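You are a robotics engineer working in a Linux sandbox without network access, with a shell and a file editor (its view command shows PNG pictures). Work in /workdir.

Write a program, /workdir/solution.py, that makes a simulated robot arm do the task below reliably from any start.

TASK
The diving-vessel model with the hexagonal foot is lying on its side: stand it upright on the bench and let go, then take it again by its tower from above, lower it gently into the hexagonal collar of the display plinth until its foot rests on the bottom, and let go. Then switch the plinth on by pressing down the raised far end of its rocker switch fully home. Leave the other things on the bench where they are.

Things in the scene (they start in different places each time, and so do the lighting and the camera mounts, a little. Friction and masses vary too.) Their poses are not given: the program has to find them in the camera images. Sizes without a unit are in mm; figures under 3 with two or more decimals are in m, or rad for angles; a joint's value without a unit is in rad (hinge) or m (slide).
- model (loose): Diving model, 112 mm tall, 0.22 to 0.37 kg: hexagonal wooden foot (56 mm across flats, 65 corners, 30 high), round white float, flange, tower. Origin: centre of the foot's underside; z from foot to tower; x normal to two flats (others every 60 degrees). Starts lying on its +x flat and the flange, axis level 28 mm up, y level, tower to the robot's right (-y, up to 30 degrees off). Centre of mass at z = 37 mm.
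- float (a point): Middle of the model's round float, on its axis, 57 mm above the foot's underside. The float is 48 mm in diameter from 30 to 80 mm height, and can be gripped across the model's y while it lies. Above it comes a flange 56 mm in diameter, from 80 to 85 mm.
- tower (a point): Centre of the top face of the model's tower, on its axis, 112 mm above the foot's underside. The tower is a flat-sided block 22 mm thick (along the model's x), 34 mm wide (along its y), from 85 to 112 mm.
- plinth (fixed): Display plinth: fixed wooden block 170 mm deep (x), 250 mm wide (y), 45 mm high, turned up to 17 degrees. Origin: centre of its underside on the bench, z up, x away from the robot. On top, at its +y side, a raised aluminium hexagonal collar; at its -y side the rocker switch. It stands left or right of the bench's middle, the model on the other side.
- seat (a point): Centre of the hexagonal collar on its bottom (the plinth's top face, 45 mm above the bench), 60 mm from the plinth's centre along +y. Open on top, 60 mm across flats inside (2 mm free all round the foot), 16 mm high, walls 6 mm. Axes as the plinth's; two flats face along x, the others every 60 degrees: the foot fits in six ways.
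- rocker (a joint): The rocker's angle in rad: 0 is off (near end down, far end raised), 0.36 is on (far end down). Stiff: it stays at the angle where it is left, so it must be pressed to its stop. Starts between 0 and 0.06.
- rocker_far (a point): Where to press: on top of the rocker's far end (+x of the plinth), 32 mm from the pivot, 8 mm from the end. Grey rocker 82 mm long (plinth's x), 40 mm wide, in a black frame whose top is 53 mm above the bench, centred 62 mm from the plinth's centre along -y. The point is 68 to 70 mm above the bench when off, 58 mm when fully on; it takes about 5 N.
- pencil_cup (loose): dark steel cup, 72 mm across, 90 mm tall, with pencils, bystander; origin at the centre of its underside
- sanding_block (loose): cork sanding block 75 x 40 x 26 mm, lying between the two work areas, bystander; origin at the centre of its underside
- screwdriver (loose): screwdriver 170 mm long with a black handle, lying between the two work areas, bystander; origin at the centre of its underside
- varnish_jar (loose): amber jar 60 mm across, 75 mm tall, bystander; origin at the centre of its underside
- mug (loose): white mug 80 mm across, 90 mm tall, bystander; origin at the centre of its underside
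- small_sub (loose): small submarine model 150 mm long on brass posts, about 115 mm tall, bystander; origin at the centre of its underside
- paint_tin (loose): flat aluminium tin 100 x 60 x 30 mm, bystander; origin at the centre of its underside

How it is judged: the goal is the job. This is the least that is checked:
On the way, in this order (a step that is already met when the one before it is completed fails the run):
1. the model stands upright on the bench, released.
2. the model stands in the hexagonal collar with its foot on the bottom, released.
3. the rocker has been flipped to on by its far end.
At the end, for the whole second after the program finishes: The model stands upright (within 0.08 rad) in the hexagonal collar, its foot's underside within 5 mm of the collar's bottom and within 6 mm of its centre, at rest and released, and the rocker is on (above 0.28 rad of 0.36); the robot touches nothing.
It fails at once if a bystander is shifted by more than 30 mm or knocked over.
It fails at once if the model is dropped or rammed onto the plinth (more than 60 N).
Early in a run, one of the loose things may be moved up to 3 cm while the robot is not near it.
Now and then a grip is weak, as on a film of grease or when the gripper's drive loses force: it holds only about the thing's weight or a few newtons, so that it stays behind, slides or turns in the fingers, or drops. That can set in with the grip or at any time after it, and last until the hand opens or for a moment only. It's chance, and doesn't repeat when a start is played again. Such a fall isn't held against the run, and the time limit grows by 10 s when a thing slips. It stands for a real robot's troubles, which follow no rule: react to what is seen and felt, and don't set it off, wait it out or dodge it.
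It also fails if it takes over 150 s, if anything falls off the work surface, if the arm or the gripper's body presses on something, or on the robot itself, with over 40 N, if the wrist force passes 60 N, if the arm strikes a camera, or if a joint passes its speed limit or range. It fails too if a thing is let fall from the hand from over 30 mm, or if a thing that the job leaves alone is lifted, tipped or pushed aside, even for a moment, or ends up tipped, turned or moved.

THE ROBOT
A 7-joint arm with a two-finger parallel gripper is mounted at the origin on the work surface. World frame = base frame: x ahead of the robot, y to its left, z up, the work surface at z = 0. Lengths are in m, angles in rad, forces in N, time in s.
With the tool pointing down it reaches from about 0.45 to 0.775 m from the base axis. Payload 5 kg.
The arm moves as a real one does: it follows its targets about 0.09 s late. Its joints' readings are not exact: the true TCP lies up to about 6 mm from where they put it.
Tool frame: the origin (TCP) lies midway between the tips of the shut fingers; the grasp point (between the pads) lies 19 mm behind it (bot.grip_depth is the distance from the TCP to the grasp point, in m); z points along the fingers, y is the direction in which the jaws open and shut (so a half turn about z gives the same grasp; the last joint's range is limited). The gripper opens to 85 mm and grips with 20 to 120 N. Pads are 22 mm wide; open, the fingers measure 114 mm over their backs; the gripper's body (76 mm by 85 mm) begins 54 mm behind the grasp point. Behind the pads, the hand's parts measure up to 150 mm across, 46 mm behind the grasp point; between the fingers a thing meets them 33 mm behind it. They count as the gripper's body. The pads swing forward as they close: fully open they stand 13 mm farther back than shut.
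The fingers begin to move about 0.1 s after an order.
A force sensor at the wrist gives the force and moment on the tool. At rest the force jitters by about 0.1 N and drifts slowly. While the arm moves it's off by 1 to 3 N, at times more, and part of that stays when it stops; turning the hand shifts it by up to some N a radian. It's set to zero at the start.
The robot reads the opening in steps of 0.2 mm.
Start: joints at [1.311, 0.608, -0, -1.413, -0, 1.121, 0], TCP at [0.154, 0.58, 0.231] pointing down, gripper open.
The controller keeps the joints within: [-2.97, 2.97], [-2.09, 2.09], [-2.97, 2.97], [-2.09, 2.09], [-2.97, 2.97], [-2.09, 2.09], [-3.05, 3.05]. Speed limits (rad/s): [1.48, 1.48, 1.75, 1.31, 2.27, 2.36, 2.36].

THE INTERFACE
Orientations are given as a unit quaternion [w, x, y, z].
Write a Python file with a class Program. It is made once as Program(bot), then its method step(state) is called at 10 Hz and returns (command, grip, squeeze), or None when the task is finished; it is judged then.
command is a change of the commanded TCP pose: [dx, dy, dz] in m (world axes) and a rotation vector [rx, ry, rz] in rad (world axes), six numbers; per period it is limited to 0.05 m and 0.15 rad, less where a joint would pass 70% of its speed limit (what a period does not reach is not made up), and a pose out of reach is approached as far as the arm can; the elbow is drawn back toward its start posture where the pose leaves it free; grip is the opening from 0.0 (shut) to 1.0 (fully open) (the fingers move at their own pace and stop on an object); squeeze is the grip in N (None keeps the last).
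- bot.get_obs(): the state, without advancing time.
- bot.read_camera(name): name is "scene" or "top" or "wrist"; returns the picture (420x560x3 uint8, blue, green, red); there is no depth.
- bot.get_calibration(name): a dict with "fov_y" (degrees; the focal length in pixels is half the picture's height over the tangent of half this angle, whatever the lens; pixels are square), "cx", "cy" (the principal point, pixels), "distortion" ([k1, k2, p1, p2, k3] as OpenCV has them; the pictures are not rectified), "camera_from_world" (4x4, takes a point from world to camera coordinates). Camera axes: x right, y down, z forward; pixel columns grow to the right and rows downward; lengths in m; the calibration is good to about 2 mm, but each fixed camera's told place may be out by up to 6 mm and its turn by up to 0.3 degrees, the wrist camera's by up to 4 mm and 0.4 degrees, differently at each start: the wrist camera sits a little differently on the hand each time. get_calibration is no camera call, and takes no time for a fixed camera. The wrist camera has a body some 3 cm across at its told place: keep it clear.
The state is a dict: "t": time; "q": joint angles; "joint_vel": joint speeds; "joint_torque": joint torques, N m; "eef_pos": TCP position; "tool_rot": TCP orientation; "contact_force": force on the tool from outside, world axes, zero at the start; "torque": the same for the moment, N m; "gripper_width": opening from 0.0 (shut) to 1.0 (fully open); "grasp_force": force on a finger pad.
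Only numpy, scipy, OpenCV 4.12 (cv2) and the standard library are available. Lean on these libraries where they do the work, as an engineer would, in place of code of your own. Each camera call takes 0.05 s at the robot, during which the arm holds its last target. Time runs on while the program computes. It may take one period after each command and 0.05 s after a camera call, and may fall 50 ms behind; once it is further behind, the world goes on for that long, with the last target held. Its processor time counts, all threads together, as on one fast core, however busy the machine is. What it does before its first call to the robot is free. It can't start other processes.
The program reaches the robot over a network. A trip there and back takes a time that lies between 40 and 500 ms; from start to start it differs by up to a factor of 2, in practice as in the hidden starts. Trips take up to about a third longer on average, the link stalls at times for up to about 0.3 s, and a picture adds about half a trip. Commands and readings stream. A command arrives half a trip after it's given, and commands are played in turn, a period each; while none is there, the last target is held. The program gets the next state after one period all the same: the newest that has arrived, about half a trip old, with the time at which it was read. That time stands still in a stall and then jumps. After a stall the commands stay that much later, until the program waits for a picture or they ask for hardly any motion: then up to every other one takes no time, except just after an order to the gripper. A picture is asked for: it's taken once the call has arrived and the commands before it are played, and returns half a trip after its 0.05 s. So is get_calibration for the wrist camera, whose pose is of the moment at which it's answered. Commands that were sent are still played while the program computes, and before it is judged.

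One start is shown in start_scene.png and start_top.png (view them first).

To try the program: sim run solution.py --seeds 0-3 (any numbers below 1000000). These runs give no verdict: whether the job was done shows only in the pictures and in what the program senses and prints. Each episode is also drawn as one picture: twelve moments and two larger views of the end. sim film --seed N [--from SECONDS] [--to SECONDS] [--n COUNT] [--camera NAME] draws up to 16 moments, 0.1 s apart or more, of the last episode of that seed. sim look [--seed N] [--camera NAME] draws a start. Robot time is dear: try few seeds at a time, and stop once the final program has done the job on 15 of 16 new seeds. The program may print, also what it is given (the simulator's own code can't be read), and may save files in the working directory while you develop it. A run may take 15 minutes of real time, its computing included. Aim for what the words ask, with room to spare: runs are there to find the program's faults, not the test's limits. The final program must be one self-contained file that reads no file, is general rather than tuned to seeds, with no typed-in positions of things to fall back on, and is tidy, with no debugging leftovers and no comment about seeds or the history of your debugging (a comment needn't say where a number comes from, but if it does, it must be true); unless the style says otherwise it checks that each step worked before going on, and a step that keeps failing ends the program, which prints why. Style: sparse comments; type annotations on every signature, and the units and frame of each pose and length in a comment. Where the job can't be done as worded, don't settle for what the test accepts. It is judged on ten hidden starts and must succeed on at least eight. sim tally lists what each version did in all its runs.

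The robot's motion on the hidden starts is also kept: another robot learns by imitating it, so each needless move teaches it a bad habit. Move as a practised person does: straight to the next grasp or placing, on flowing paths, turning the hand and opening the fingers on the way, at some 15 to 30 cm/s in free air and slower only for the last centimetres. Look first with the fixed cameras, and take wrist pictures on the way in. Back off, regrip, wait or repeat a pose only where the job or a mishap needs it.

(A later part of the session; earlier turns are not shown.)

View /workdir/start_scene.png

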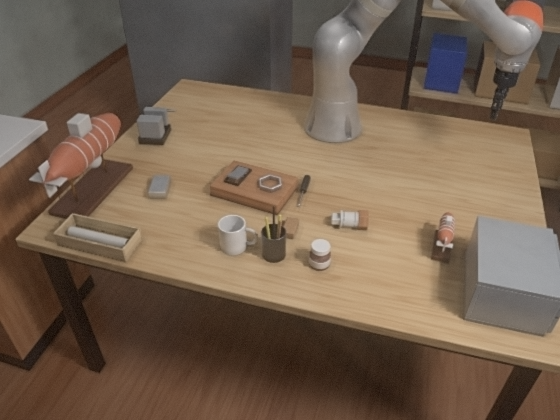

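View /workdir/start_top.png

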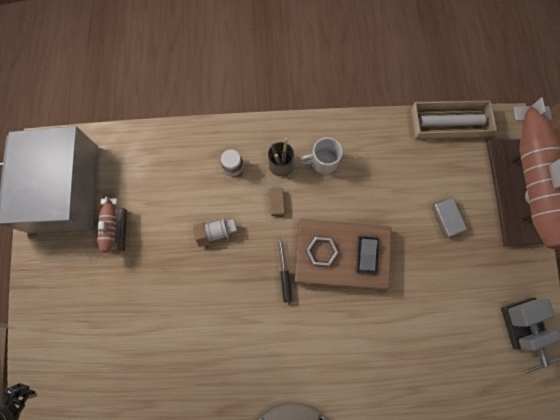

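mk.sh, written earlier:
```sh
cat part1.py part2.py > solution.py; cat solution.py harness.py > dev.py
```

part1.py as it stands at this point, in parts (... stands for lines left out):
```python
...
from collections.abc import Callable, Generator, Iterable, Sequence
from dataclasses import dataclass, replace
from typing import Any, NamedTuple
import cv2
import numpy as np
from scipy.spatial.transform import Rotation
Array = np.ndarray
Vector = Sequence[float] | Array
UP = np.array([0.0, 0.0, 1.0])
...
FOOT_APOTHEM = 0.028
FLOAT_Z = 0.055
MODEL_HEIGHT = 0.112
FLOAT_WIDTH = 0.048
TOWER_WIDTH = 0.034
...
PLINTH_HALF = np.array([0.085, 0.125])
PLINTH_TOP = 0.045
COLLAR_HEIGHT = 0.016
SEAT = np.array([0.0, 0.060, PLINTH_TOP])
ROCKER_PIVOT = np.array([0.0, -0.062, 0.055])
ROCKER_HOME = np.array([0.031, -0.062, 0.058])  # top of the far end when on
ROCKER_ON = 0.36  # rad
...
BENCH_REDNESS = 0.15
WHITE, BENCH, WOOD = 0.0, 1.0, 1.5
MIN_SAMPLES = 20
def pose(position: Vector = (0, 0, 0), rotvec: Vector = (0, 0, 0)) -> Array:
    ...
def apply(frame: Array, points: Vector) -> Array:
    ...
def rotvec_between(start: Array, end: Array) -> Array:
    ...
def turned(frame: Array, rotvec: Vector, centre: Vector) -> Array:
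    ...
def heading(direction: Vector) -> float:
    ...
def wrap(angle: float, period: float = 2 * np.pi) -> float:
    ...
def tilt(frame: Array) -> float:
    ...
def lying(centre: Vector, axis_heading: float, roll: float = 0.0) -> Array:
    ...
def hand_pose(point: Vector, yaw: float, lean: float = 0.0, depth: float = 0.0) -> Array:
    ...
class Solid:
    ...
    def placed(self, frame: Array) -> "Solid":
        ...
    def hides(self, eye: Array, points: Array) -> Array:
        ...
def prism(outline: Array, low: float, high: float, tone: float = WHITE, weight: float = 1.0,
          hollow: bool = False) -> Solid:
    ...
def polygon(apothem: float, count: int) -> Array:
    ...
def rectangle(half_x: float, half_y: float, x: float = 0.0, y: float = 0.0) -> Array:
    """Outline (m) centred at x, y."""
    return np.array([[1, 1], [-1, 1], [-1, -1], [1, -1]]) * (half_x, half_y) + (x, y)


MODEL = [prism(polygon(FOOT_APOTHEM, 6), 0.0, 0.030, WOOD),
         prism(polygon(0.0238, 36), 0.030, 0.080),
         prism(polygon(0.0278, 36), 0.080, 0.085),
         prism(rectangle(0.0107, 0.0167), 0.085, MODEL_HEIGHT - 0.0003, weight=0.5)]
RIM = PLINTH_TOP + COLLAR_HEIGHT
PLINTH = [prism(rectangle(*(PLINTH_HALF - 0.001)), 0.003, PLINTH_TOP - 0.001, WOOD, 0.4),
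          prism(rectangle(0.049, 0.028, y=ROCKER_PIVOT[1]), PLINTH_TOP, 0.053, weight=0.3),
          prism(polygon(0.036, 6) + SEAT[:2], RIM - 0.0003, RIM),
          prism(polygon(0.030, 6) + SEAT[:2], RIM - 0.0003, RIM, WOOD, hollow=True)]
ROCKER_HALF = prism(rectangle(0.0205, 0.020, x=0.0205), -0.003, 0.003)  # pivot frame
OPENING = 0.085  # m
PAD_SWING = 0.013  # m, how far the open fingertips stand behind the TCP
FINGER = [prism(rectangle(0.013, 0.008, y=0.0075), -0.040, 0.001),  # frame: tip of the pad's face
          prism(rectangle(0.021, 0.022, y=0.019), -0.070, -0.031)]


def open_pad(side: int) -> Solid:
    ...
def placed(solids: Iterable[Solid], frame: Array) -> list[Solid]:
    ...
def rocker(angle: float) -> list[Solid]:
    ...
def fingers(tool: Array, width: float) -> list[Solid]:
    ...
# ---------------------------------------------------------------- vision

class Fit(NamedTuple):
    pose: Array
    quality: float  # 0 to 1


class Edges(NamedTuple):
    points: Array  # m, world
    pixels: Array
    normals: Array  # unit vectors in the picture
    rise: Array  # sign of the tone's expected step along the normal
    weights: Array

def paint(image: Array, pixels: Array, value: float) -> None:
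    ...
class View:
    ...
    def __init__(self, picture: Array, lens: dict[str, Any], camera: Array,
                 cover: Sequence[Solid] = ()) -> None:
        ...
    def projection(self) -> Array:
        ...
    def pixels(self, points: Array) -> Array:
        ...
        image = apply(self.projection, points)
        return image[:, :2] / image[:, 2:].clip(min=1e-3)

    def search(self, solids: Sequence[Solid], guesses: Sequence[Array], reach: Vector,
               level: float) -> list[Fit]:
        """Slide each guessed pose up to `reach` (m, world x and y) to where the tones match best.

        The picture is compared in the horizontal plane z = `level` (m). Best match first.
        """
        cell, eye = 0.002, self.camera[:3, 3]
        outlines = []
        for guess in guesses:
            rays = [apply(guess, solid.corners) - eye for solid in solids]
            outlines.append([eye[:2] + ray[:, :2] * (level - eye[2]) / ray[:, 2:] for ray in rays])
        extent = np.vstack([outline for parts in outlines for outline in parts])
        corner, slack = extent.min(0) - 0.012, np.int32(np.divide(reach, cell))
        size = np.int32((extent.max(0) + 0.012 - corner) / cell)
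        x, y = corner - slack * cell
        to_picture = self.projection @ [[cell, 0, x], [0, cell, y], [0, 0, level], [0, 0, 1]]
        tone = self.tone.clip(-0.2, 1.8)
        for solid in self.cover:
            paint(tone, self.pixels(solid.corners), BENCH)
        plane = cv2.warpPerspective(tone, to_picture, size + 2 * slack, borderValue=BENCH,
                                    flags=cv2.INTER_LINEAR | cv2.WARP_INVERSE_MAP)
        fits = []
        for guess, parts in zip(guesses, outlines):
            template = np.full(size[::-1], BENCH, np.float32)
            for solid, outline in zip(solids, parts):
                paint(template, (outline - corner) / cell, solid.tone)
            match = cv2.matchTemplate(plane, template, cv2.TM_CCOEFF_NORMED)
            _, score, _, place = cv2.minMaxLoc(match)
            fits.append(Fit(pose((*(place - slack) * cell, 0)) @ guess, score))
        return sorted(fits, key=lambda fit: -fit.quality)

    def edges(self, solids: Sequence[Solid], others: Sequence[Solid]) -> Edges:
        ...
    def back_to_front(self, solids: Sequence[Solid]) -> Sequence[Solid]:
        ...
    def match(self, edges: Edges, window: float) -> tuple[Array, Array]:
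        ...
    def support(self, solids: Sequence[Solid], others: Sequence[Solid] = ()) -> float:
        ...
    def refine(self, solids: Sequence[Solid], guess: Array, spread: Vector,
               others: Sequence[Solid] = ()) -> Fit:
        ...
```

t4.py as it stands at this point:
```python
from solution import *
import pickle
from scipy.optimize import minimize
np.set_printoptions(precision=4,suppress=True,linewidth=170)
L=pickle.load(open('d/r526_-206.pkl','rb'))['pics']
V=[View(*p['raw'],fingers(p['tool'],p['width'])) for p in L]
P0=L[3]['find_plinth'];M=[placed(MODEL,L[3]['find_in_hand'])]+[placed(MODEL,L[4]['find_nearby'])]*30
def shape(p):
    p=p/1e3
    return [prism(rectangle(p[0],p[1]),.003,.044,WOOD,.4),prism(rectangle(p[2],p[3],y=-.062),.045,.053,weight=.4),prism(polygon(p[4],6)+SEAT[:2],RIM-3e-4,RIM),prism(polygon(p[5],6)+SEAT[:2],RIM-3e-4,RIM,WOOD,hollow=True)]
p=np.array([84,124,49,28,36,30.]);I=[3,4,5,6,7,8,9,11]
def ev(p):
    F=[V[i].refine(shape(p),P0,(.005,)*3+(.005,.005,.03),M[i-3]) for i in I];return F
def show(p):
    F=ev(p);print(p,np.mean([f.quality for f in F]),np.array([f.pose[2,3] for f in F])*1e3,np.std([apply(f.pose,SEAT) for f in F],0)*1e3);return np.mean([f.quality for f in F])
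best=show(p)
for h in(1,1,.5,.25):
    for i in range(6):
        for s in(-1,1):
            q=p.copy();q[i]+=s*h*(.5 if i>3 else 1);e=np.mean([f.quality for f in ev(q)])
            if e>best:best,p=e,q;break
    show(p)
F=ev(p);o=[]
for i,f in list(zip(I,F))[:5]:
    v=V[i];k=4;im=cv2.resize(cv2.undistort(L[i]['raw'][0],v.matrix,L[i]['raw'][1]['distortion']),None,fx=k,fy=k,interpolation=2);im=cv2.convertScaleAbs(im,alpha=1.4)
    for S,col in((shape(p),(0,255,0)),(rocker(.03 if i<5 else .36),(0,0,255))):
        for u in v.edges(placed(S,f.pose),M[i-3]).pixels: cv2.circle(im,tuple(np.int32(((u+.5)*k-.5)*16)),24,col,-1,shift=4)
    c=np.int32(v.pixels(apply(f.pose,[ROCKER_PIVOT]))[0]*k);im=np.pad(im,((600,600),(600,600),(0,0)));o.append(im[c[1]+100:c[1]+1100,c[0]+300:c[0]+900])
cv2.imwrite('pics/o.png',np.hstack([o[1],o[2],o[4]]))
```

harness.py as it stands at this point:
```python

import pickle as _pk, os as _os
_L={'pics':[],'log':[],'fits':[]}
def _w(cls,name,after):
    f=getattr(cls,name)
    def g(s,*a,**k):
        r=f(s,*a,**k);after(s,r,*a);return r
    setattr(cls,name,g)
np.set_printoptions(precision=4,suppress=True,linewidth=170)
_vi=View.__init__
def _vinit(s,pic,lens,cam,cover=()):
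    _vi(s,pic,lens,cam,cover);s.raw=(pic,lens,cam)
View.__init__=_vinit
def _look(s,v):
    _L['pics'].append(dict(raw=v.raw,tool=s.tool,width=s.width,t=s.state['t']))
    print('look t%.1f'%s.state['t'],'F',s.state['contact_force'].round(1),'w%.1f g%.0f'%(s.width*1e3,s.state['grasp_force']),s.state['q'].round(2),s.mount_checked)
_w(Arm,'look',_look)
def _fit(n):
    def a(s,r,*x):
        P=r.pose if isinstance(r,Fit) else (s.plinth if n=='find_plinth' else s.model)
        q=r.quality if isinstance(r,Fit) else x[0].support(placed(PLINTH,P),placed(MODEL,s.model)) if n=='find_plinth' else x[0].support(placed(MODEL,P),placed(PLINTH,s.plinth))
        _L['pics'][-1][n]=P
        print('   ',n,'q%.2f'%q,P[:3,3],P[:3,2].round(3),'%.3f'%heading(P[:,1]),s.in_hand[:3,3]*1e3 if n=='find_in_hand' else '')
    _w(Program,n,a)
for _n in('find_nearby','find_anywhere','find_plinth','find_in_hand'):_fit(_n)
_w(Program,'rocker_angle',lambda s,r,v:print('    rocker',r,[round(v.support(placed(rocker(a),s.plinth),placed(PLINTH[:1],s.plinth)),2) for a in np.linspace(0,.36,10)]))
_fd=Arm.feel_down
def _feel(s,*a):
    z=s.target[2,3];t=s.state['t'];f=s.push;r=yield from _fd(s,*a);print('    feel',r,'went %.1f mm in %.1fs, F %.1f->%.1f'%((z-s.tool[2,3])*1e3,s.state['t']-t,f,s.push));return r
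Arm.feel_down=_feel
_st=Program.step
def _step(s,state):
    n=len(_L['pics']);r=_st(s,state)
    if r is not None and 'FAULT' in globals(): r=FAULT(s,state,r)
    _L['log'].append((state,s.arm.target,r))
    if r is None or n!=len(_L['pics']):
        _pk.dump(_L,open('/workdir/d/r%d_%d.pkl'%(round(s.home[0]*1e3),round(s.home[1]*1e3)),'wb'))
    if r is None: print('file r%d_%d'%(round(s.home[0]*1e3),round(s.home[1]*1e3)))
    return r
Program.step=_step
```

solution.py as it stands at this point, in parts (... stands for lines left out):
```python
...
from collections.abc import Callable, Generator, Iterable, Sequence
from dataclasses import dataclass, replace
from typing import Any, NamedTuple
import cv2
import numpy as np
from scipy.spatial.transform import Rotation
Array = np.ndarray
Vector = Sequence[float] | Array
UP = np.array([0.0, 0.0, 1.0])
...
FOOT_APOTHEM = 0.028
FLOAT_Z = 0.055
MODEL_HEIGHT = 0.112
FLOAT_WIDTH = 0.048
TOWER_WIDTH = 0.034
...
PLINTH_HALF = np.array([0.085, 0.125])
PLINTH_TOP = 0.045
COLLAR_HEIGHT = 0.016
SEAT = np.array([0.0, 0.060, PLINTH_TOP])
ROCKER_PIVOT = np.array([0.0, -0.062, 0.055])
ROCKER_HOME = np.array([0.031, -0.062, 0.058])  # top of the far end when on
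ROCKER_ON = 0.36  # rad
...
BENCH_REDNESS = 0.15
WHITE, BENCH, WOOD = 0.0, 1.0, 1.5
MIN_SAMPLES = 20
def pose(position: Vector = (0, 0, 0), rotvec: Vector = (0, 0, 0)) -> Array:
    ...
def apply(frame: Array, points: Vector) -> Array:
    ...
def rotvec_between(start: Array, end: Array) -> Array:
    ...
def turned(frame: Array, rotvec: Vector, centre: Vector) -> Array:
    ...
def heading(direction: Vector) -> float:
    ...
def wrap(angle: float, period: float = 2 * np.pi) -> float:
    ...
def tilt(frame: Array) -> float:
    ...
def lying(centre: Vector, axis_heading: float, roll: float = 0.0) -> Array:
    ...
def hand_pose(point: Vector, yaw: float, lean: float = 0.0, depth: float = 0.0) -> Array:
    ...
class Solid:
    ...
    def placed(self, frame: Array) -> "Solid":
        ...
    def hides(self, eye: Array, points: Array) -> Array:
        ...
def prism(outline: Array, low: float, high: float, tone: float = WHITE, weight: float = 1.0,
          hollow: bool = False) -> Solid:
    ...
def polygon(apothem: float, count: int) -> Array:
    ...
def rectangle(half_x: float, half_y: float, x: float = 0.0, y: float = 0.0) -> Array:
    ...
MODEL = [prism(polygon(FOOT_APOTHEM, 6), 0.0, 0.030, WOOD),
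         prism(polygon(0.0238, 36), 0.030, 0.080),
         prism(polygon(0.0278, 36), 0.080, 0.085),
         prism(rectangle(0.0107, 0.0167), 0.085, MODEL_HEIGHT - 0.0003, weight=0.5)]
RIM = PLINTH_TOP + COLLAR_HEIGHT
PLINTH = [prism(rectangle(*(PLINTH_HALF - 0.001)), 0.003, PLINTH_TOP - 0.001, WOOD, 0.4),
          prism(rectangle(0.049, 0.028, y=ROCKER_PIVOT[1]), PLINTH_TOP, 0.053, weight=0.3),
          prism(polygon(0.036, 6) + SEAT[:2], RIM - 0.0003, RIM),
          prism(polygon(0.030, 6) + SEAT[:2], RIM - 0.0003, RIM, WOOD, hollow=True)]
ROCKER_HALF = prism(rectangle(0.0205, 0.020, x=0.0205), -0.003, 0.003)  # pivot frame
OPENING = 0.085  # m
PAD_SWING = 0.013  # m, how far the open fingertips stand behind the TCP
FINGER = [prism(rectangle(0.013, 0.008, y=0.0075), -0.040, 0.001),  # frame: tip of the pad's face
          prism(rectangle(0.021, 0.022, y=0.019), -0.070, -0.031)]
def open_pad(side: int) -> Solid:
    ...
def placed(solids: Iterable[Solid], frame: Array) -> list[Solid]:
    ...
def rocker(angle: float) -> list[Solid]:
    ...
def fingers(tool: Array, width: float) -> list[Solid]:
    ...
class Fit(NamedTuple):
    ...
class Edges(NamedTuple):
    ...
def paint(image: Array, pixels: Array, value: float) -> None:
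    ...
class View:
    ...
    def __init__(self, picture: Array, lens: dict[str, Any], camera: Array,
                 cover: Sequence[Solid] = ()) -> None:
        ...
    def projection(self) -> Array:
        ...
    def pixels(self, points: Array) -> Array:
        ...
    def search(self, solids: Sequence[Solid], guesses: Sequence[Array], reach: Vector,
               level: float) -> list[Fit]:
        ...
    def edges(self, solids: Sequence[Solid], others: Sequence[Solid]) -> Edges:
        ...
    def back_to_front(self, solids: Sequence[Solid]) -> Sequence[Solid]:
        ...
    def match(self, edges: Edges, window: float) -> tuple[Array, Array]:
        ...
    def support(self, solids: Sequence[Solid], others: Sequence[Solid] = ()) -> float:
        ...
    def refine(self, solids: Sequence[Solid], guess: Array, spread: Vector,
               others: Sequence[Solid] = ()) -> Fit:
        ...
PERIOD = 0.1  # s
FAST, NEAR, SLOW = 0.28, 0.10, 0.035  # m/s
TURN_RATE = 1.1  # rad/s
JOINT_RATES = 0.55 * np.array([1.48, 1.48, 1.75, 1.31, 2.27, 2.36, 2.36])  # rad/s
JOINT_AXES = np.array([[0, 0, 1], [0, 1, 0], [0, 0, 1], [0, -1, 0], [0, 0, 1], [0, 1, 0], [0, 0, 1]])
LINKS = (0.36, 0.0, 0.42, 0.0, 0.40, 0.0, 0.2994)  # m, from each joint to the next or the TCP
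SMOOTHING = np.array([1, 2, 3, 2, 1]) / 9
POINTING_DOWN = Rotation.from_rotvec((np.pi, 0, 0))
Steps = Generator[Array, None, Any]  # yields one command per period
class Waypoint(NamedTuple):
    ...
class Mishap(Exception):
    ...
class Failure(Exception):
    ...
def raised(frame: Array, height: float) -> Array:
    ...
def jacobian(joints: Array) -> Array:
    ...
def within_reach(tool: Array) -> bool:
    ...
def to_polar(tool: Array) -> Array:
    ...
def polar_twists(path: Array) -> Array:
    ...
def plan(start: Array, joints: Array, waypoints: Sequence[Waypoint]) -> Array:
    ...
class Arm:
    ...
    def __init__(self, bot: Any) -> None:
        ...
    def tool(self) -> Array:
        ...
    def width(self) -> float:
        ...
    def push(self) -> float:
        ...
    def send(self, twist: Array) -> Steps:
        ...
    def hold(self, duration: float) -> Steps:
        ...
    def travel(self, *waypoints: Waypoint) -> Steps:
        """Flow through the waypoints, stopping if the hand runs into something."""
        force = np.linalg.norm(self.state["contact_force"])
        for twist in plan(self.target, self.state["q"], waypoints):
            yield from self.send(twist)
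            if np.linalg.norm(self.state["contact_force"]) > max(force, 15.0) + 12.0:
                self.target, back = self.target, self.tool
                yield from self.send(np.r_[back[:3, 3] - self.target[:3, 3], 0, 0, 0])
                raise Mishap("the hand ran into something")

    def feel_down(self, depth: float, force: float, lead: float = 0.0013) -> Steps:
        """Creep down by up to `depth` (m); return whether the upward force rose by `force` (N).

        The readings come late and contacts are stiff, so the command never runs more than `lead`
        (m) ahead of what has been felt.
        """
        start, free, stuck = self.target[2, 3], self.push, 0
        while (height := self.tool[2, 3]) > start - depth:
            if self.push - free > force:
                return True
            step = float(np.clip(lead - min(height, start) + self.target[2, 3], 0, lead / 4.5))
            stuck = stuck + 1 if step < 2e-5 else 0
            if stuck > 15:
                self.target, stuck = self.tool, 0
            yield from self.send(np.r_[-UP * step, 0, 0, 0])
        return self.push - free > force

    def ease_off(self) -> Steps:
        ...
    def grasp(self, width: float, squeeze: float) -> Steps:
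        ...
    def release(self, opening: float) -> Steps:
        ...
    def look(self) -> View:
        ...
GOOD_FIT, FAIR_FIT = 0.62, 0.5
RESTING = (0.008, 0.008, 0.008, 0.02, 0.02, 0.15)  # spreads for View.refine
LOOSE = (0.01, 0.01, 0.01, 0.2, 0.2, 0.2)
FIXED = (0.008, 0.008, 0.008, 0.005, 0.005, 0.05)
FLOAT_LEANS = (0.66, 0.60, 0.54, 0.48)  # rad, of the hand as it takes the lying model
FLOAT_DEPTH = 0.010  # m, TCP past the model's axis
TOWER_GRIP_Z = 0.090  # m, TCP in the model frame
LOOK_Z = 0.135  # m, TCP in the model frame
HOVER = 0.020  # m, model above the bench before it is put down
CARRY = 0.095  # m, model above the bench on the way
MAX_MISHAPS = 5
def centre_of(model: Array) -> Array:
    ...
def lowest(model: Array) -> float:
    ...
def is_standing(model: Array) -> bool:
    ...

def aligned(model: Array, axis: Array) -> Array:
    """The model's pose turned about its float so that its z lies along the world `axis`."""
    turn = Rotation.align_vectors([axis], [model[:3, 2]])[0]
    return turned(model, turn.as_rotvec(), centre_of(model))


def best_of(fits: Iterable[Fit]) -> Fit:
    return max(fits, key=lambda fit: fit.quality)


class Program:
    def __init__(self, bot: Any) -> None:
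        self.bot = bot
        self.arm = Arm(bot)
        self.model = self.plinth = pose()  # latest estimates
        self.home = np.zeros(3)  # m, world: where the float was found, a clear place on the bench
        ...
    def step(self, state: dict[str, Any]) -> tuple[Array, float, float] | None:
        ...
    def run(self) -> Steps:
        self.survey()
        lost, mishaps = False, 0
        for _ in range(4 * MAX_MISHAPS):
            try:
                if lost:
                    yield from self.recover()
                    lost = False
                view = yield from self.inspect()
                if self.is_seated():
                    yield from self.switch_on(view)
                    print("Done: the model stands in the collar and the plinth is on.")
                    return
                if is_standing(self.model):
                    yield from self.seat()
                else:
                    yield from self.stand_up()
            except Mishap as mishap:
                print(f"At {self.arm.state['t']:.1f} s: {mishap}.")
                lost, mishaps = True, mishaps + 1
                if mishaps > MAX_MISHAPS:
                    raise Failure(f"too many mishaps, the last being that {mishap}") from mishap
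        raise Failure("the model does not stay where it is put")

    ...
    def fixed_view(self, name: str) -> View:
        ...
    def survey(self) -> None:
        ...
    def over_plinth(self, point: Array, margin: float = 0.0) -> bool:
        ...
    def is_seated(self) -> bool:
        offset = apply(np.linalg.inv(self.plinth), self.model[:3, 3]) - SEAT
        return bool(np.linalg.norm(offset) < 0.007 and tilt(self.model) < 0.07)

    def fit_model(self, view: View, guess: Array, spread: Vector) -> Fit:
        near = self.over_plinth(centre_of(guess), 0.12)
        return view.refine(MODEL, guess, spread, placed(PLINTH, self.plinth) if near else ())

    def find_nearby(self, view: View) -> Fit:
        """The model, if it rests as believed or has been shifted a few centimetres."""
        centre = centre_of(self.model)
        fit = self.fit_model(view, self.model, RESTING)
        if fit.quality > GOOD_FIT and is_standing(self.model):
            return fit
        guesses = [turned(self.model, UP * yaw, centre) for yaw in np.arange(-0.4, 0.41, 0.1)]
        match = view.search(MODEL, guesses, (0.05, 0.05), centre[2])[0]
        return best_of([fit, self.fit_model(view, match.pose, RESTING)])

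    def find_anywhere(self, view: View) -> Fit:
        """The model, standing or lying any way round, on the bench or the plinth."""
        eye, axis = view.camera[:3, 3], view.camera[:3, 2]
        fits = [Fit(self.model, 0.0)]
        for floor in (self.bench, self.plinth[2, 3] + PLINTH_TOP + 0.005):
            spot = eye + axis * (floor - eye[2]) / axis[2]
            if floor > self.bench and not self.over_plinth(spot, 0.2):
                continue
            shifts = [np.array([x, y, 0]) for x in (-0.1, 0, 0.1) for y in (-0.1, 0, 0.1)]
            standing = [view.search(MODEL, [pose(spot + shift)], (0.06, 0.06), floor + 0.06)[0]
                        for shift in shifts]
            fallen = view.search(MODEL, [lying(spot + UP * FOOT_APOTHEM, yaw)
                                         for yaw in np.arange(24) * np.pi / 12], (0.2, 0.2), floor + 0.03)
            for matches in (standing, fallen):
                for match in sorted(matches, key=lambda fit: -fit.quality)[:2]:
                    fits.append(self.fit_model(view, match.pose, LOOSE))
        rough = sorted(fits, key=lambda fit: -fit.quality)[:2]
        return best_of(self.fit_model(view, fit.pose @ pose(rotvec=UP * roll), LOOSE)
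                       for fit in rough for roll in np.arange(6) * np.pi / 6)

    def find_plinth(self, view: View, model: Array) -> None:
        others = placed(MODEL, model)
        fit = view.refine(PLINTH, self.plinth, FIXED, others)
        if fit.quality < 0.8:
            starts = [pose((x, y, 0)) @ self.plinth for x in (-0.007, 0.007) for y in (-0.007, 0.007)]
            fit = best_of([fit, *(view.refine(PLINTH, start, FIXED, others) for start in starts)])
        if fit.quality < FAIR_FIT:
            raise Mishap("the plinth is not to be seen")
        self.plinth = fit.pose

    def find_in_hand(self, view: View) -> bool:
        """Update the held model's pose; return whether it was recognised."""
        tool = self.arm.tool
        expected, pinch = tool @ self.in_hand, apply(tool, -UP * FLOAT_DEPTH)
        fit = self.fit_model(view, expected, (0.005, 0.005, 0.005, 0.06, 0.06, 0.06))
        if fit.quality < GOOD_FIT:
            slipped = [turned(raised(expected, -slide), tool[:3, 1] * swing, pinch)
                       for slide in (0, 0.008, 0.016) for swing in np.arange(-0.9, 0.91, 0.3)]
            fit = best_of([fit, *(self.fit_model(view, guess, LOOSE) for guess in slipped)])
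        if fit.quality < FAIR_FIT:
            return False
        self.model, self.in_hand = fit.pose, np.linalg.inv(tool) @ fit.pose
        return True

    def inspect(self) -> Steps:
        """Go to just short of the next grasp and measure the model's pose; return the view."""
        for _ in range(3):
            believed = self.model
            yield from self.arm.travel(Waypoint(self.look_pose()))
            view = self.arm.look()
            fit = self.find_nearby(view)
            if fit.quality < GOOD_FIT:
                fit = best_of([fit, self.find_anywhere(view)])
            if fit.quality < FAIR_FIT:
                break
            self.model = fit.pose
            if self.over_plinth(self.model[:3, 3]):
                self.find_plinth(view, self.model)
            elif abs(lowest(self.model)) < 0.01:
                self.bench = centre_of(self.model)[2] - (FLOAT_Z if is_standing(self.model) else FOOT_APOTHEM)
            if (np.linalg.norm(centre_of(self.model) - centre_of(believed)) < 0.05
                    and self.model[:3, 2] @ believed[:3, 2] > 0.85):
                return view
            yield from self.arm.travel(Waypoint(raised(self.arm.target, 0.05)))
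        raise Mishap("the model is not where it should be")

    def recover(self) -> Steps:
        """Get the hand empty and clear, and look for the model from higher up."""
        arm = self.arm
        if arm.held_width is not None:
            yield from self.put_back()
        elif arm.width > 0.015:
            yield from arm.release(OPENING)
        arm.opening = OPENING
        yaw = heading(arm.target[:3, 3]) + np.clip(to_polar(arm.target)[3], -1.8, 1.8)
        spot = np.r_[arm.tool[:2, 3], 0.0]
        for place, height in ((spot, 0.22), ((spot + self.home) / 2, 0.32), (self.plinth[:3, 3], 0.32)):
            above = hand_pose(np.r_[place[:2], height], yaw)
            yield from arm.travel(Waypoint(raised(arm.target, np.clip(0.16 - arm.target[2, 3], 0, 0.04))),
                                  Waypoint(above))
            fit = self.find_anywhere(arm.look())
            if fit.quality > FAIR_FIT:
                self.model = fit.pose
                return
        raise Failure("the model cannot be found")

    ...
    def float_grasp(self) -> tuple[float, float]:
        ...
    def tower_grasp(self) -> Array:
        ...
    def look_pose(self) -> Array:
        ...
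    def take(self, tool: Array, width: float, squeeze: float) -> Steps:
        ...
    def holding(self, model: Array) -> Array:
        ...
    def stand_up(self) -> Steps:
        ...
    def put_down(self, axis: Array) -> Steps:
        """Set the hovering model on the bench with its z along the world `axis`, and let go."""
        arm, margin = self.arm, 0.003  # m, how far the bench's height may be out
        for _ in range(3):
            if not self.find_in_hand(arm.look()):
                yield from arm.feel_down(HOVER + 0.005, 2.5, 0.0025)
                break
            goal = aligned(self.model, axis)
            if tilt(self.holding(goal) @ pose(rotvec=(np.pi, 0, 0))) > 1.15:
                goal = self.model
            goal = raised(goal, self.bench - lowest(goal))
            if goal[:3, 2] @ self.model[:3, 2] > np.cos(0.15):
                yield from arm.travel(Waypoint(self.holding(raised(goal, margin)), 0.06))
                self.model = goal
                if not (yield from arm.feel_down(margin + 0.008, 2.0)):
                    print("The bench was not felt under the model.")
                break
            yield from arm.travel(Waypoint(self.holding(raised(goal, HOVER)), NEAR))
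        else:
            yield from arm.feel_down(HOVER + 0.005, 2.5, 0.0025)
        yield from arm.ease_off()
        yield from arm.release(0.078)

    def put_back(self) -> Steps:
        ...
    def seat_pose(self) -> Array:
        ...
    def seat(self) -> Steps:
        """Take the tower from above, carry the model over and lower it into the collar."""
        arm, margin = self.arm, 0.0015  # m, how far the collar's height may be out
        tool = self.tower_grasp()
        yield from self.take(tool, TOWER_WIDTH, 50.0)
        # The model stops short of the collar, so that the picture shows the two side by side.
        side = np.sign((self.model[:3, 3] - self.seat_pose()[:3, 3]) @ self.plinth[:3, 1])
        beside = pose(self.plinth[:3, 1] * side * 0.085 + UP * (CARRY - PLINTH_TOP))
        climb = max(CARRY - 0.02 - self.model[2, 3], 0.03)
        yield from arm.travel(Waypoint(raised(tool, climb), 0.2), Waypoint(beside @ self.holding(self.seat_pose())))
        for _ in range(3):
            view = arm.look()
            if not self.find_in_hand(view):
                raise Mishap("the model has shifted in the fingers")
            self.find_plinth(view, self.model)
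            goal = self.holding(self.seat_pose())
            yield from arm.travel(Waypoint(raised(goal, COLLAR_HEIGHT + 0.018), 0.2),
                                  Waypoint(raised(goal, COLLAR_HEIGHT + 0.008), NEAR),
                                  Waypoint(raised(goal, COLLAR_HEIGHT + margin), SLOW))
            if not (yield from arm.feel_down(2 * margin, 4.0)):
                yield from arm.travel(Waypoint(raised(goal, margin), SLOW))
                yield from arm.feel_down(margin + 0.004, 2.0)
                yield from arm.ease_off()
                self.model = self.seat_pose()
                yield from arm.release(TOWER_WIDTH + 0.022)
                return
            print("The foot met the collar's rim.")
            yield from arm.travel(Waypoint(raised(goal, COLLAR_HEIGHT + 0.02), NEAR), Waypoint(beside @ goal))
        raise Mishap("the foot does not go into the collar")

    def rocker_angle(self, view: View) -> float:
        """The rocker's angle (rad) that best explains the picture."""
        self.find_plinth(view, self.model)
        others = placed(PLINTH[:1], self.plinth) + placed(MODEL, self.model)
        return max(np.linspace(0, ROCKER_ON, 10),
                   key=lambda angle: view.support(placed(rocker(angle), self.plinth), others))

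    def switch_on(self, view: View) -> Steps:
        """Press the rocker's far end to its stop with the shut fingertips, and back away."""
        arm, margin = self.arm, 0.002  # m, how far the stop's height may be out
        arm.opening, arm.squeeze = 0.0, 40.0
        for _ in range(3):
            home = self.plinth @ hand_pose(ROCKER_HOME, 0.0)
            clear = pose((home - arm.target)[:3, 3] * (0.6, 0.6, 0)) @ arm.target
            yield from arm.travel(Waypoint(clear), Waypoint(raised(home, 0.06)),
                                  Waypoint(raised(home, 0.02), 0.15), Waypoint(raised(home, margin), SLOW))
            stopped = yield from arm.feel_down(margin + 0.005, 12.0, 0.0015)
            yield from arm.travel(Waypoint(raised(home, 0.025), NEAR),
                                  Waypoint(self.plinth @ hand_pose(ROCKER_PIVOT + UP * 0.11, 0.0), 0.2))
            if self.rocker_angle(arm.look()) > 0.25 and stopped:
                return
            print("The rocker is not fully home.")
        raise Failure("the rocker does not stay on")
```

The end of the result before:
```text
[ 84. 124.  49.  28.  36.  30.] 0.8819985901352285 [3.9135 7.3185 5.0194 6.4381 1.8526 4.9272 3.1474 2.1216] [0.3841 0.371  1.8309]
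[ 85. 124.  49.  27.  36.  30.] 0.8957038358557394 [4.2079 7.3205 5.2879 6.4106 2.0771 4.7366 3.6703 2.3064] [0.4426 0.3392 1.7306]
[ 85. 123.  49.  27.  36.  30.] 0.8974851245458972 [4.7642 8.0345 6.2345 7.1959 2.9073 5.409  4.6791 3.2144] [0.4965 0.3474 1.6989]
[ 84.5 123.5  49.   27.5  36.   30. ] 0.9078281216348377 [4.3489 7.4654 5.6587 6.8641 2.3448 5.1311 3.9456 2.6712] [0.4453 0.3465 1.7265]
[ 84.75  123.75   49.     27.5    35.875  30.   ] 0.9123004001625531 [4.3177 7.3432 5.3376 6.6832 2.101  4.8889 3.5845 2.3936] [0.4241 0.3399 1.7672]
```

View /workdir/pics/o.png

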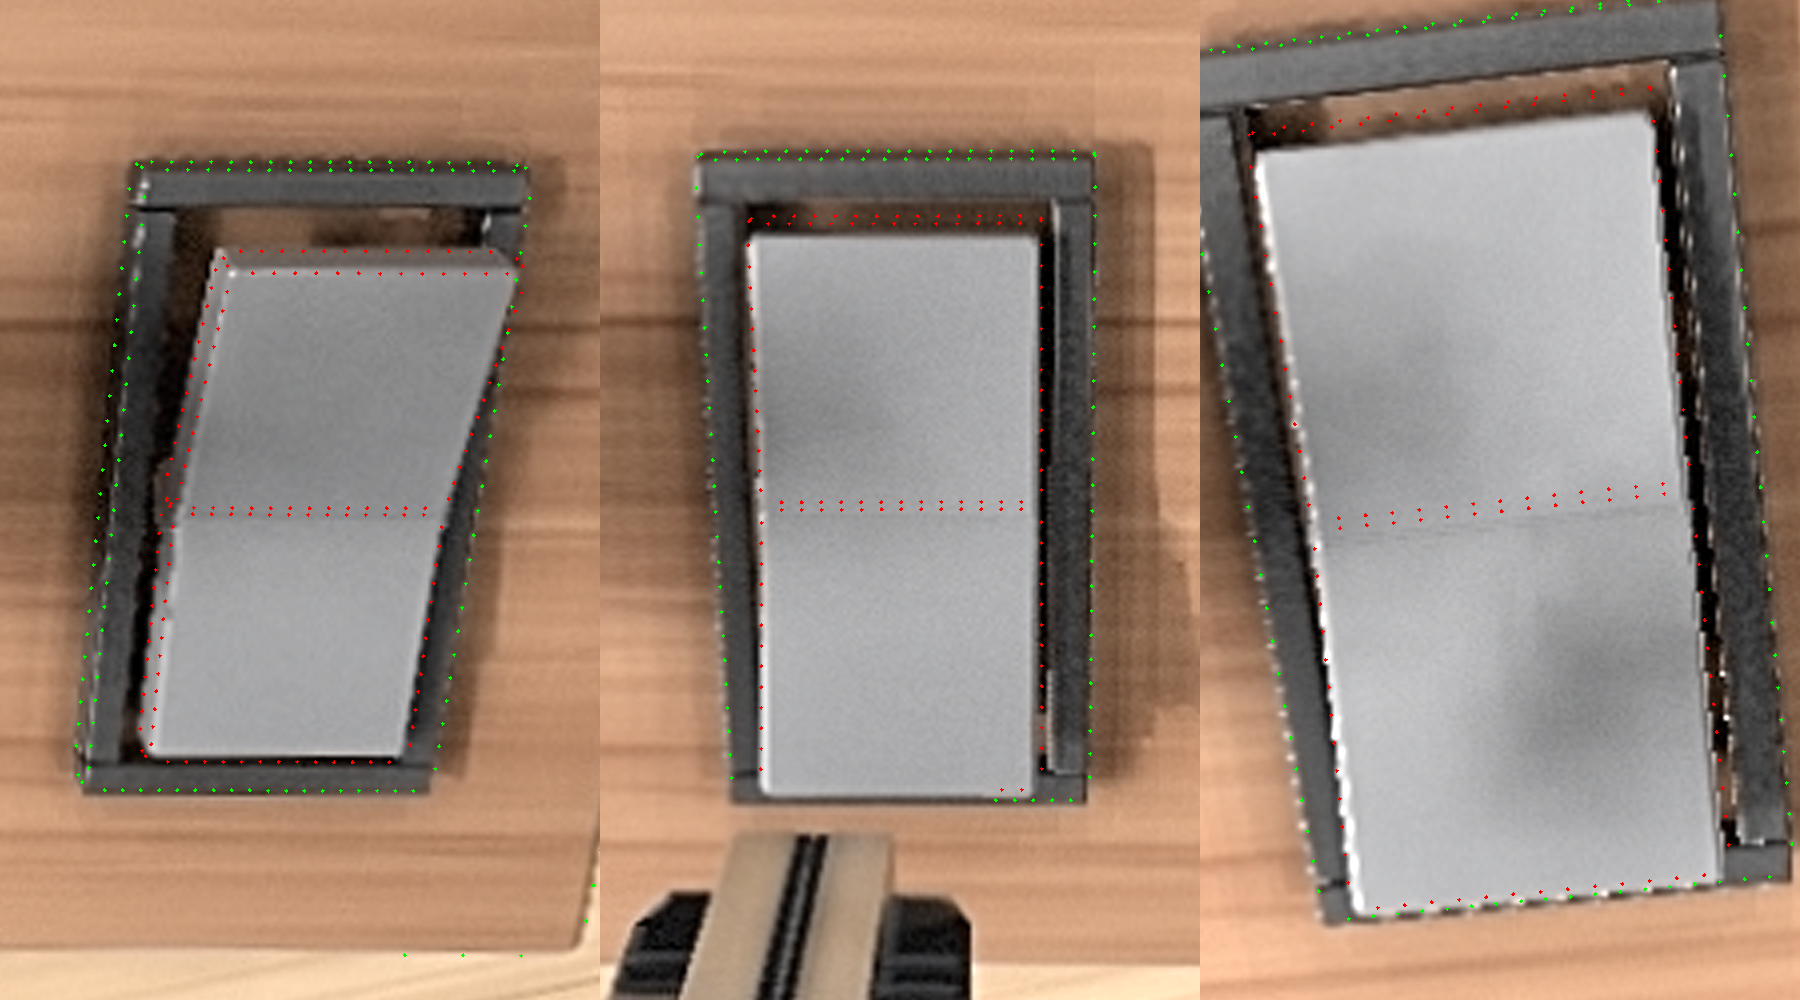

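```bash
cd /workdir; python3 - <<'E'
s=open('part1.py').read()
s=s.replace("rectangle(*(PLINTH_HALF - 0.001)), 0.003, PLINTH_TOP - 0.001, WOOD, 0.4","rectangle(*(PLINTH_HALF - 0.0008)), 0.003, PLINTH_TOP - 0.001, WOOD, 0.15")
s=s.replace("rectangle(0.049, 0.028, y=ROCKER_PIVOT[1]), PLINTH_TOP, 0.053, weight=0.3","rectangle(0.0495, 0.0275, y=ROCKER_PIVOT[1]), PLINTH_TOP, 0.053, weight=0.2")
s=s.replace("rectangle(0.0205, 0.020, x=0.0205), -0.003, 0.003)","rectangle(0.020, 0.0197, x=0.020), 0.002, 0.003)")
open('part1.py','w').write(s)
E
sh mk.sh; cat > t5.py <<'E'
from solution import *
import pickle
np.set_printoptions(precision=2,suppress=True,linewidth=170)
L=pickle.load(open('d/r526_-206.pkl','rb'))['pics']
V=[View(*p['raw'],fingers(p['tool'],p['width'])) for p in L]
M=[placed(MODEL,L[3]['find_in_hand'])]+[placed(MODEL,L[4]['find_nearby'])]*30
P=V[3].refine(PLINTH,L[3]['find_plinth'],FIXED,M[0]).pose;print(P[:3,3]*1e3,V[3].refine(PLINTH[2:],P,FIXED,M[0]+placed(PLINTH[:1],P)).pose[:3,3]*1e3)
for i in range(3,12):
    print(i,np.array([V[i].support(placed(rocker(a),P),M[i-3]+placed(PLINTH[:2],P)) for a in np.linspace(0,.36,7)]))
def parts(v,T,oth):
    S=placed(MODEL,T);return np.array([v.support([s],[o for o in S if o is not s]+oth) for s in S])
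for i,p in enumerate(L):
    for n in('find_nearby','find_in_hand','find_anywhere'):
        if n in p:print(i,n,'%.2f'%V[i].support(placed(MODEL,p[n]),placed(PLINTH,P)),parts(V[i],p[n],placed(PLINTH,P)))
E
python3 t5.py
```

```text
[562.05 208.19   3.85] [561.96 208.28   3.71]
3 [0.53 0.56 0.63 0.49 0.56 0.57 0.44]
4 [0.33 0.5  0.48 0.46 0.41 0.29 0.27]
5 [0.36 0.37 0.39 0.41 0.53 0.67 0.68]
6 [0.38 0.39 0.41 0.43 0.53 0.65 0.62]
7 [0.37 0.38 0.4  0.4  0.48 0.65 0.69]
8 [0.32 0.33 0.35 0.42 0.53 0.57 0.51]
9 [0.43 0.43 0.44 0.47 0.49 0.64 0.64]
10 [0.48 0.48 0.49 0.51 0.59 0.68 0.66]
11 [0.37 0.39 0.39 0.41 0.44 0.58 0.7 ]
0 find_nearby 0.83 [0.78 0.91 0.92 0.93]
1 find_in_hand 0.73 [0.7  0.81 0.   0.  ]
2 find_nearby 0.82 [0.83 0.93 0.83 0.55]
3 find_in_hand 0.81 [0.86 0.81 0.47 0.36]
4 find_nearby 0.77 [0.67 0.   0.73 0.26]
6 find_anywhere 0.58 [0.64 0.   0.   0.  ]
7 find_nearby 0.23 [0.26 0.   0.   0.  ]
7 find_anywhere 0.45 [0.   0.   0.55 0.2 ]
8 find_anywhere 0.69 [0.78 0.81 0.34 0.03]
9 find_nearby 0.35 [0.28 0.43 0.32 0.51]
9 find_anywhere 0.43 [0.42 0.   0.53 0.43]
10 find_anywhere 0.64 [0.63 0.   0.   0.  ]
11 find_nearby 0.32 [0.32 0.   0.   0.  ]
11 find_anywhere 0.61 [0.65 0.81 0.11 0.03]
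12 find_nearby 0.36 [0.35 0.   0.48 0.02]
12 find_anywhere 0.47 [0.43 0.79 0.17 0.36]
13 find_anywhere 0.64 [0.63 0.   0.   0.  ]
14 find_nearby 0.27 [0.27 0.   0.   0.  ]
14 find_anywhere 0.64 [0.69 0.74 0.48 0.03]
15 find_nearby 0.38 [0.36 0.   0.53 0.02]
15 find_anywhere 0.47 [0.49 0.51 0.49 0.02]
16 find_anywhere 0.62 [0.67 0.   0.   0.  ]
17 find_nearby 0.25 [0.29 0.   0.   0.  ]
17 find_anywhere 0.25 [0.3 0.  0.  0. ]
```

```bash
cd /workdir; python3 - <<'E'
s=open('part1.py').read()
s=s.replace('''               level: float) -> list[Fit]:''','''               level: float, ignore: Sequence[Solid] = ()) -> list[Fit]:''')
s=s.replace("for solid in self.cover:\n            paint(tone","for solid in (*ignore, *self.cover):\n            paint(tone")
s=s.replace("z = `level` (m). Best match first.","z = `level` (m), without the solids in\n        `ignore` (world frame). Best match first.")
open('part1.py','w').write(s)
s=open('part2.py').read()
def rep(a,b):
    global s
    assert a in s,a
    s=s.replace(a,b)
a=s.index('        """Flow through the waypoints');b=s.index("    def feel_down")
s=s[:a]+'''        for twist in plan(self.target, self.state["q"], waypoints):
            yield from self.send(twist)

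'''+s[b:]
rep("arm, margin = self.arm, 0.003  # m, how far the bench's","arm, margin = self.arm, 0.008  # m, how far the bench's")
rep("arm.feel_down(margin + 0.008, 2.0)","arm.feel_down(2 * margin, 2.0, 0.002)")
rep('''            if self.over_plinth(self.model[:3, 3]):
                self.find_plinth(view, self.model)
            elif abs(lowest(self.model)) < 0.01:''','''            if abs(lowest(self.model)) < 0.01:''')
rep("view = yield from self.inspect()","yield from self.inspect()")
rep("self.switch_on(view)","self.switch_on()");rep("switch_on(self, view: View)","switch_on(self)")
rep("; return the view.",".");rep("                return view\n","                return\n")
rep('''        self.find_plinth(view, self.model)
        others = placed(PLINTH[:1], self.plinth) + placed(MODEL, self.model)
        return max(np.linspace(0, ROCKER_ON, 10),''','''        others = placed(PLINTH[:2], self.plinth) + placed(MODEL, self.model)
        return max(np.linspace(0, ROCKER_ON, 7),''')
rep("> 0.25 and stopped","> 0.2 and stopped")
rep("margin + 0.005, 12.0, 0.0015","margin + 0.005, 11.0")
a=s.index("    def find_anywhere");b=s.index("    def find_plinth")
s=s[:a]+'''    def could_rest(self, model: Array) -> bool:
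        """Whether the pose is neither sunk into the bench or the plinth nor up in the air."""
        centre, top = centre_of(model), self.plinth[2, 3] + PLINTH_TOP
        floor = top if self.over_plinth(centre, -0.02) else self.bench
        ceiling = top + 0.025 if self.over_plinth(centre, 0.03) else self.bench + 0.005
        return floor - 0.009 < lowest(model) < ceiling + 0.009

    def find_anywhere(self, view: View) -> Fit:
        """The model, standing or lying any way round, on the bench or the plinth."""
        eye, axis = view.camera[:3, 3], view.camera[:3, 2]
        switch = placed(PLINTH[1:2], self.plinth)
        shifts = [np.array([x, y, 0]) for x in (-0.11, 0, 0.11) for y in (-0.11, 0, 0.11)]
        fits = []
        for floor in (self.bench, self.plinth[2, 3] + PLINTH_TOP + 0.005):
            spot = eye + axis * (floor - eye[2]) / axis[2]
            standing = [view.search(MODEL, [pose(spot + shift)], (0.06, 0.06), floor + 0.06, switch)[0]
                        for shift in shifts]
            fallen = view.search(MODEL, [lying(spot + UP * FOOT_APOTHEM, yaw) for yaw in np.arange(24) * np.pi / 12],
                                 (0.2, 0.2), floor + 0.03, switch)
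            for matches in (standing, fallen):
                matches = [match for match in ranked(matches) if self.could_rest(match.pose)]
                fits += [self.fit_model(view, match.pose, LOOSE) for match in matches[:3]]
        # The tower does not show the foot's six-fold symmetry, so each roll is tried.
        fits = [self.fit_model(view, fit.pose @ pose(rotvec=UP * roll), LOOSE)
                for fit in ranked(fits)[:2] for roll in np.arange(6) * np.pi / 6]
        return ranked([Fit(self.model, 0.0), *(fit for fit in fits if self.could_rest(fit.pose))])[0]

'''+s[b:]
rep('''def best_of(fits: Iterable[Fit]) -> Fit:
    return max(fits, key=lambda fit: fit.quality)


''','')
import re
rep("best_of([fit, self.fit_model(view, match.pose, RESTING)])","ranked([fit, self.fit_model(view, match.pose, RESTING)])[0]")
rep("best_of([fit, *(view.refine(PLINTH, start, FIXED, others) for start in starts)])","ranked([fit, *(view.refine(PLINTH, start, FIXED, others) for start in starts)])[0]")
rep("best_of([fit, *(self.fit_model(view, guess, LOOSE) for guess in slipped)])","ranked([fit, *(self.fit_model(view, guess, LOOSE) for guess in slipped)])[0]")
rep("best_of([fit, self.find_anywhere(view)])","ranked([fit, self.find_anywhere(view)])[0]")
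rep("spot = np.r_[arm.tool[:2, 3], 0.0]","spot = arm.tool[:3, 3]")
open('part2.py','w').write(s)
s=open('part1.py').read()
rep("return sorted(fits, key=lambda fit: -fit.quality)","return ranked(fits)")
rep("class Edges(",'''def ranked(fits: Iterable[Fit]) -> list[Fit]:
    return sorted(fits, key=lambda fit: -fit.quality)


class Edges(''')
open('part1.py','w').write(s)
E
sed -i 's/placed(PLINTH\[:1\],s.plinth)),2) for a in np.linspace(0,.36,10)/placed(PLINTH[:2],s.plinth)),2) for a in np.linspace(0,.36,7)/' harness.py; sh mk.sh; sim run dev.py --seeds 3-6
```

```text
seed 3: ran (37.85 s, 0.13 s of it while the program computed)
  peaks (forces smoothed over 0.04 s; joint_speed as a share of its limit): {'wrist_N': 35.11, 'joint_speed': 0.56}
  printed:
    look t4.4 F [-0.3  0.1 -0.4] w85.1 g0 [-0.23  0.67  0.32 -1.85  0.41  0.55 -1.6 ] True
        find_nearby q0.77 [0.5743 0.1952 0.0281] [-0.335 -0.942  0.006] -0.341 
    look t9.7 F [-0.  -0.4 -3.9] w46.3 g63 [ 0.9   1.1  -0.42 -1.42 -0.53  1.09 -0.86] True
        find_in_hand q0.74 [0.5546 0.1446 0.0191] [0.006 0.015 1.   ] 0.282 [45.1243 -0.7777 23.2614]
        feel True went 3.0 mm in 1.5s, F -3.7->3.1
    look t14.4 F [-0.  -0.  -0.6] w77.9 g0 [ 0.23  0.68  0.03 -1.58 -0.03  0.89 -1.58] True
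        find_nearby q0.69 [0.5537 0.1467 0.0025] [0.006 0.009 1.   ] 0.275 
    look t19.3 F [-0.1 -0.1 -3.6] w32.9 g50 [ 0.18  0.46 -0.33 -1.82  0.18  0.88 -0.31] True
        find_in_hand q0.78 [ 0.4877 -0.0425  0.0942] [-0.004  0.022  1.   ] -1.522 [-1.087   0.5183 90.7214]
        find_plinth q0.96 [ 0.4938 -0.1819  0.0028] [-0.  0.  1.] 1.607 
        feel False went 3.2 mm in 2.2s, F -3.2->-3.1
        feel True went 2.8 mm in 2.2s, F -3.1->2.0
    look t27.5 F [-0.1 -0.3 -0.6] w55.9 g0 [-0.22  0.48 -0.03 -1.77  0.02  0.9  -0.3 ] True
        find_nearby q0.78 [ 0.492  -0.1217  0.0497] [0.001 0.002 1.   ] -1.511 
        feel True went 0.7 mm in 1.0s, F -0.3->14.5
    look t32.1 F [ 0.3 -0.  -0.5] w0.0 g0 [-0.45  0.59 -0.01 -1.63  0.01  0.92 -0.5 ] True
        rocker 0.12 [0.35, 0.35, 0.37, 0.34, 0.35, 0.34, 0.36]
    The rocker is not fully home.
        feel True went 0.7 mm in 0.9s, F -0.5->16.2
    look t36.4 F [-0.4 -0.3 -0.5] w0.0 g0 [-0.45  0.59 -0.   -1.63  0.    0.92 -0.5 ] True
        rocker 0.36 [0.36, 0.36, 0.37, 0.35, 0.36, 0.36, 0.38]
    Done: the model stands in the collar and the plinth is on.
    file r538_154
seed 4: ran (39.28 s, 0.12 s of it while the program computed)
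  peaks (forces smoothed over 0.04 s; joint_speed as a share of its limit): {'wrist_N': 25.03, 'joint_speed': 0.56}
  printed:
    look t6.3 F [ 0.4 -0.  -0.2] w85.1 g0 [-0.78  0.84  0.15 -1.46  0.33  1.03 -2.14] True
        find_nearby q0.80 [ 0.5604 -0.1988  0.0274] [-0.32  -0.947  0.004] -0.326 
    look t11.7 F [ 0.3  0.6 -2.7] w46.3 g66 [ 0.29  1.15 -0.56 -1.4  -0.43  1.   -0.99] True
        find_in_hand q0.69 [ 0.5436 -0.2464  0.0169] [ 0.001 -0.037  0.999] -0.294 [48.167  -0.6631 21.7806]
        feel True went 3.0 mm in 1.9s, F -2.5->6.5
    look t17.2 F [-0.3  0.3 -0. ] w77.9 g0 [-0.45  0.72  0.03 -1.49 -0.02  0.93 -1.69] True
        find_nearby q0.64 [ 0.5441 -0.2463  0.0026] [0.009 0.009 1.   ] -0.356 
    look t22.3 F [ 0.3  0.7 -2.7] w32.9 g50 [ 0.46  0.71 -0.21 -1.39  0.14  1.05  0.47] True
        find_in_hand q0.83 [0.5872 0.1949 0.0942] [-0.001  0.018  1.   ] -1.801 [-1.1662  0.7008 90.7114]
        find_plinth q0.96 [0.5955 0.2212 0.0043] [-0.    -0.001  1.   ] 1.307 
        feel False went 3.2 mm in 2.6s, F -2.7->-2.6
        feel True went 3.2 mm in 2.7s, F -2.3->0.7
    look t31.7 F [0.1 0.7 0.1] w55.9 g0 [ 0.43  0.82 -0.01 -1.17  0.    1.15  0.69] True
        find_nearby q0.68 [0.61   0.2768 0.0499] [0.012 0.024 1.   ] -1.781 
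        feel True went 1.8 mm in 2.0s, F -0.7->11.4
    look t37.6 F [ 0.6  0.9 -0.7] w0.0 g0 [ 0.27  0.68 -0.   -1.46  0.    1.    0.53] True
        rocker 0.36 [0.22, 0.21, 0.2, 0.19, 0.16, 0.26, 0.36]
    Done: the model stands in the collar and the plinth is on.
    file r520_-240
seed 5: ran (35.98 s, 0.13 s of it while the program computed)
  peaks (forces smoothed over 0.04 s; joint_speed as a share of its limit): {'wrist_N': 30.85, 'joint_speed': 0.55}
  printed:
    look t4.4 F [-0.1 -0.5  0.4] w85.1 g0 [-0.13  0.68  0.31 -1.84  0.39  0.43 -1.32] True
        find_nearby q0.79 [0.5898 0.2311 0.0285] [-0.443 -0.896  0.007] -0.459 
    look t9.9 F [ 0.   0.3 -2.8] w46.3 g63 [ 0.9   1.12 -0.35 -1.35 -0.59  1.13 -0.86] True
        find_in_hand q0.72 [0.5644 0.183  0.0187] [ 0.014 -0.028  1.   ] 0.362 [45.9121 -0.5832 23.8618]
        feel True went 4.0 mm in 2.1s, F -2.5->0.4
    look t15.3 F [-0.5 -0.3 -0.1] w77.9 g0 [ 0.28  0.71  0.05 -1.51 -0.04  0.92 -1.59] True
        find_nearby q0.71 [0.563  0.1831 0.0032] [0.019 0.005 1.   ] 0.358 
    look t20.6 F [ 0.7 -0.4 -2.3] w32.9 g50 [ 0.2   0.51 -0.35 -1.75  0.19  0.92 -0.11] True
        find_in_hand q0.79 [ 0.5076 -0.0438  0.0939] [0.011 0.033 0.999] -1.724 [-1.3078  0.914  91.0807]
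        find_plinth q0.94 [ 0.4903 -0.186   0.0033] [0. 0. 1.] 1.428 
        feel False went 3.1 mm in 2.3s, F -1.9->-2.3
        feel True went 3.1 mm in 2.3s, F -2.2->4.5
    look t29.1 F [ 0.8 -0.5 -0.1] w55.9 g0 [-0.22  0.5  -0.03 -1.74  0.02  0.91 -0.12] True
        find_nearby q0.81 [ 0.4989 -0.1266  0.0498] [0.008 0.003 1.   ] -1.704 
        feel True went 1.3 mm in 1.6s, F 0.4->16.9
    look t34.4 F [ 0.5 -0.3 -0.3] w0.0 g0 [-0.47  0.57 -0.01 -1.67  0.01  0.91 -0.34] True
        rocker 0.3 [0.4, 0.41, 0.43, 0.43, 0.45, 0.47, 0.42]
    Done: the model stands in the collar and the plinth is on.
    file r566_186
seed 6: ran (48.67 s, 0.49 s of it while the program computed)
  peaks (forces smoothed over 0.04 s; joint_speed as a share of its limit): {'wrist_N': 27.5, 'joint_speed': 0.56}
  printed:
    look t6.2 F [-0.2  0.4  0.2] w85.1 g0 [-0.68  0.95  0.16 -1.24  0.27  1.17 -2.18] True
        find_nearby q0.85 [ 0.6009 -0.1699  0.0306] [-0.176 -0.984  0.004] -0.177 
    look t11.3 F [-0.6 -0.4 -3.6] w46.3 g62 [ 0.34  1.17 -0.57 -1.35 -0.45  0.97 -1.05] True
        find_in_hand q0.74 [ 0.5923 -0.2225  0.0203] [-0.026 -0.025  0.999] -0.188 [46.3396  0.803  23.9049]
        feel True went 6.1 mm in 3.1s, F -3.8->-0.3
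    look t17.8 F [-0.3 -0.  -0.3] w77.9 g0 [-0.38  0.79  0.03 -1.36 -0.02  0.99 -1.73] True
        find_nearby q0.82 [ 0.5903 -0.222   0.0038] [-0.002  0.003  1.   ] -0.228 
    At 21.0 s: the model slipped out of the fingers.
    look t23.1 F [0.  0.  0.4] w85.1 g0 [-0.3   0.69 -0.09 -1.31  0.06  1.15 -1.13] True
        find_anywhere q0.79 [ 0.5885 -0.2242  0.0025] [-0.006  0.014  1.   ] 2.927 
    look t25.4 F [-0.2  0.3  0.2] w85.1 g0 [-0.4   0.78  0.06 -1.38 -0.05  0.99 -1.69] True
        find_nearby q0.79 [ 0.5902 -0.223   0.0025] [-0.003  0.008  1.   ] 2.893 
    look t30.6 F [-0.2 -0.6 -3.2] w32.9 g51 [ 0.44  0.67 -0.19 -1.46  0.14  1.02  0.3 ] True
        find_in_hand q0.83 [0.5718 0.1852 0.0947] [-0.008 -0.001  1.   ] 1.504 [-0.443   0.1614 90.2012]
        find_plinth q0.96 [0.5754 0.2124 0.0049] [ 0.    -0.001  1.   ] 1.485 
        feel False went 3.0 mm in 2.6s, F -2.6->-3.0
        feel True went 3.8 mm in 3.2s, F -3.3->-1.0
    look t40.5 F [-0.2 -0.2 -0.2] w55.9 g0 [ 0.44  0.75 -0.   -1.3   0.    1.09  0.52] True
        find_nearby q0.66 [0.5784 0.2697 0.0498] [0.014 0.029 0.999] 1.502 
        feel True went 2.5 mm in 2.8s, F -1.0->11.3
    look t47.1 F [ 0.2 -0.6 -0.4] w0.0 g0 [ 0.26  0.66 -0.   -1.5   0.    0.98  0.34] True
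        rocker 0.36 [0.3, 0.33, 0.31, 0.29, 0.29, 0.32, 0.42]
    Done: the model stands in the collar and the plinth is on.
    file r568_-222
seed 3 drawn, picture: /workdir/pics/film_17_3.png
seed 4 drawn, picture: /workdir/pics/film_17_4.png
seed 5 drawn, picture: /workdir/pics/film_17_5.png
seed 6 drawn, picture: /workdir/pics/film_17_6.png
4 run
```

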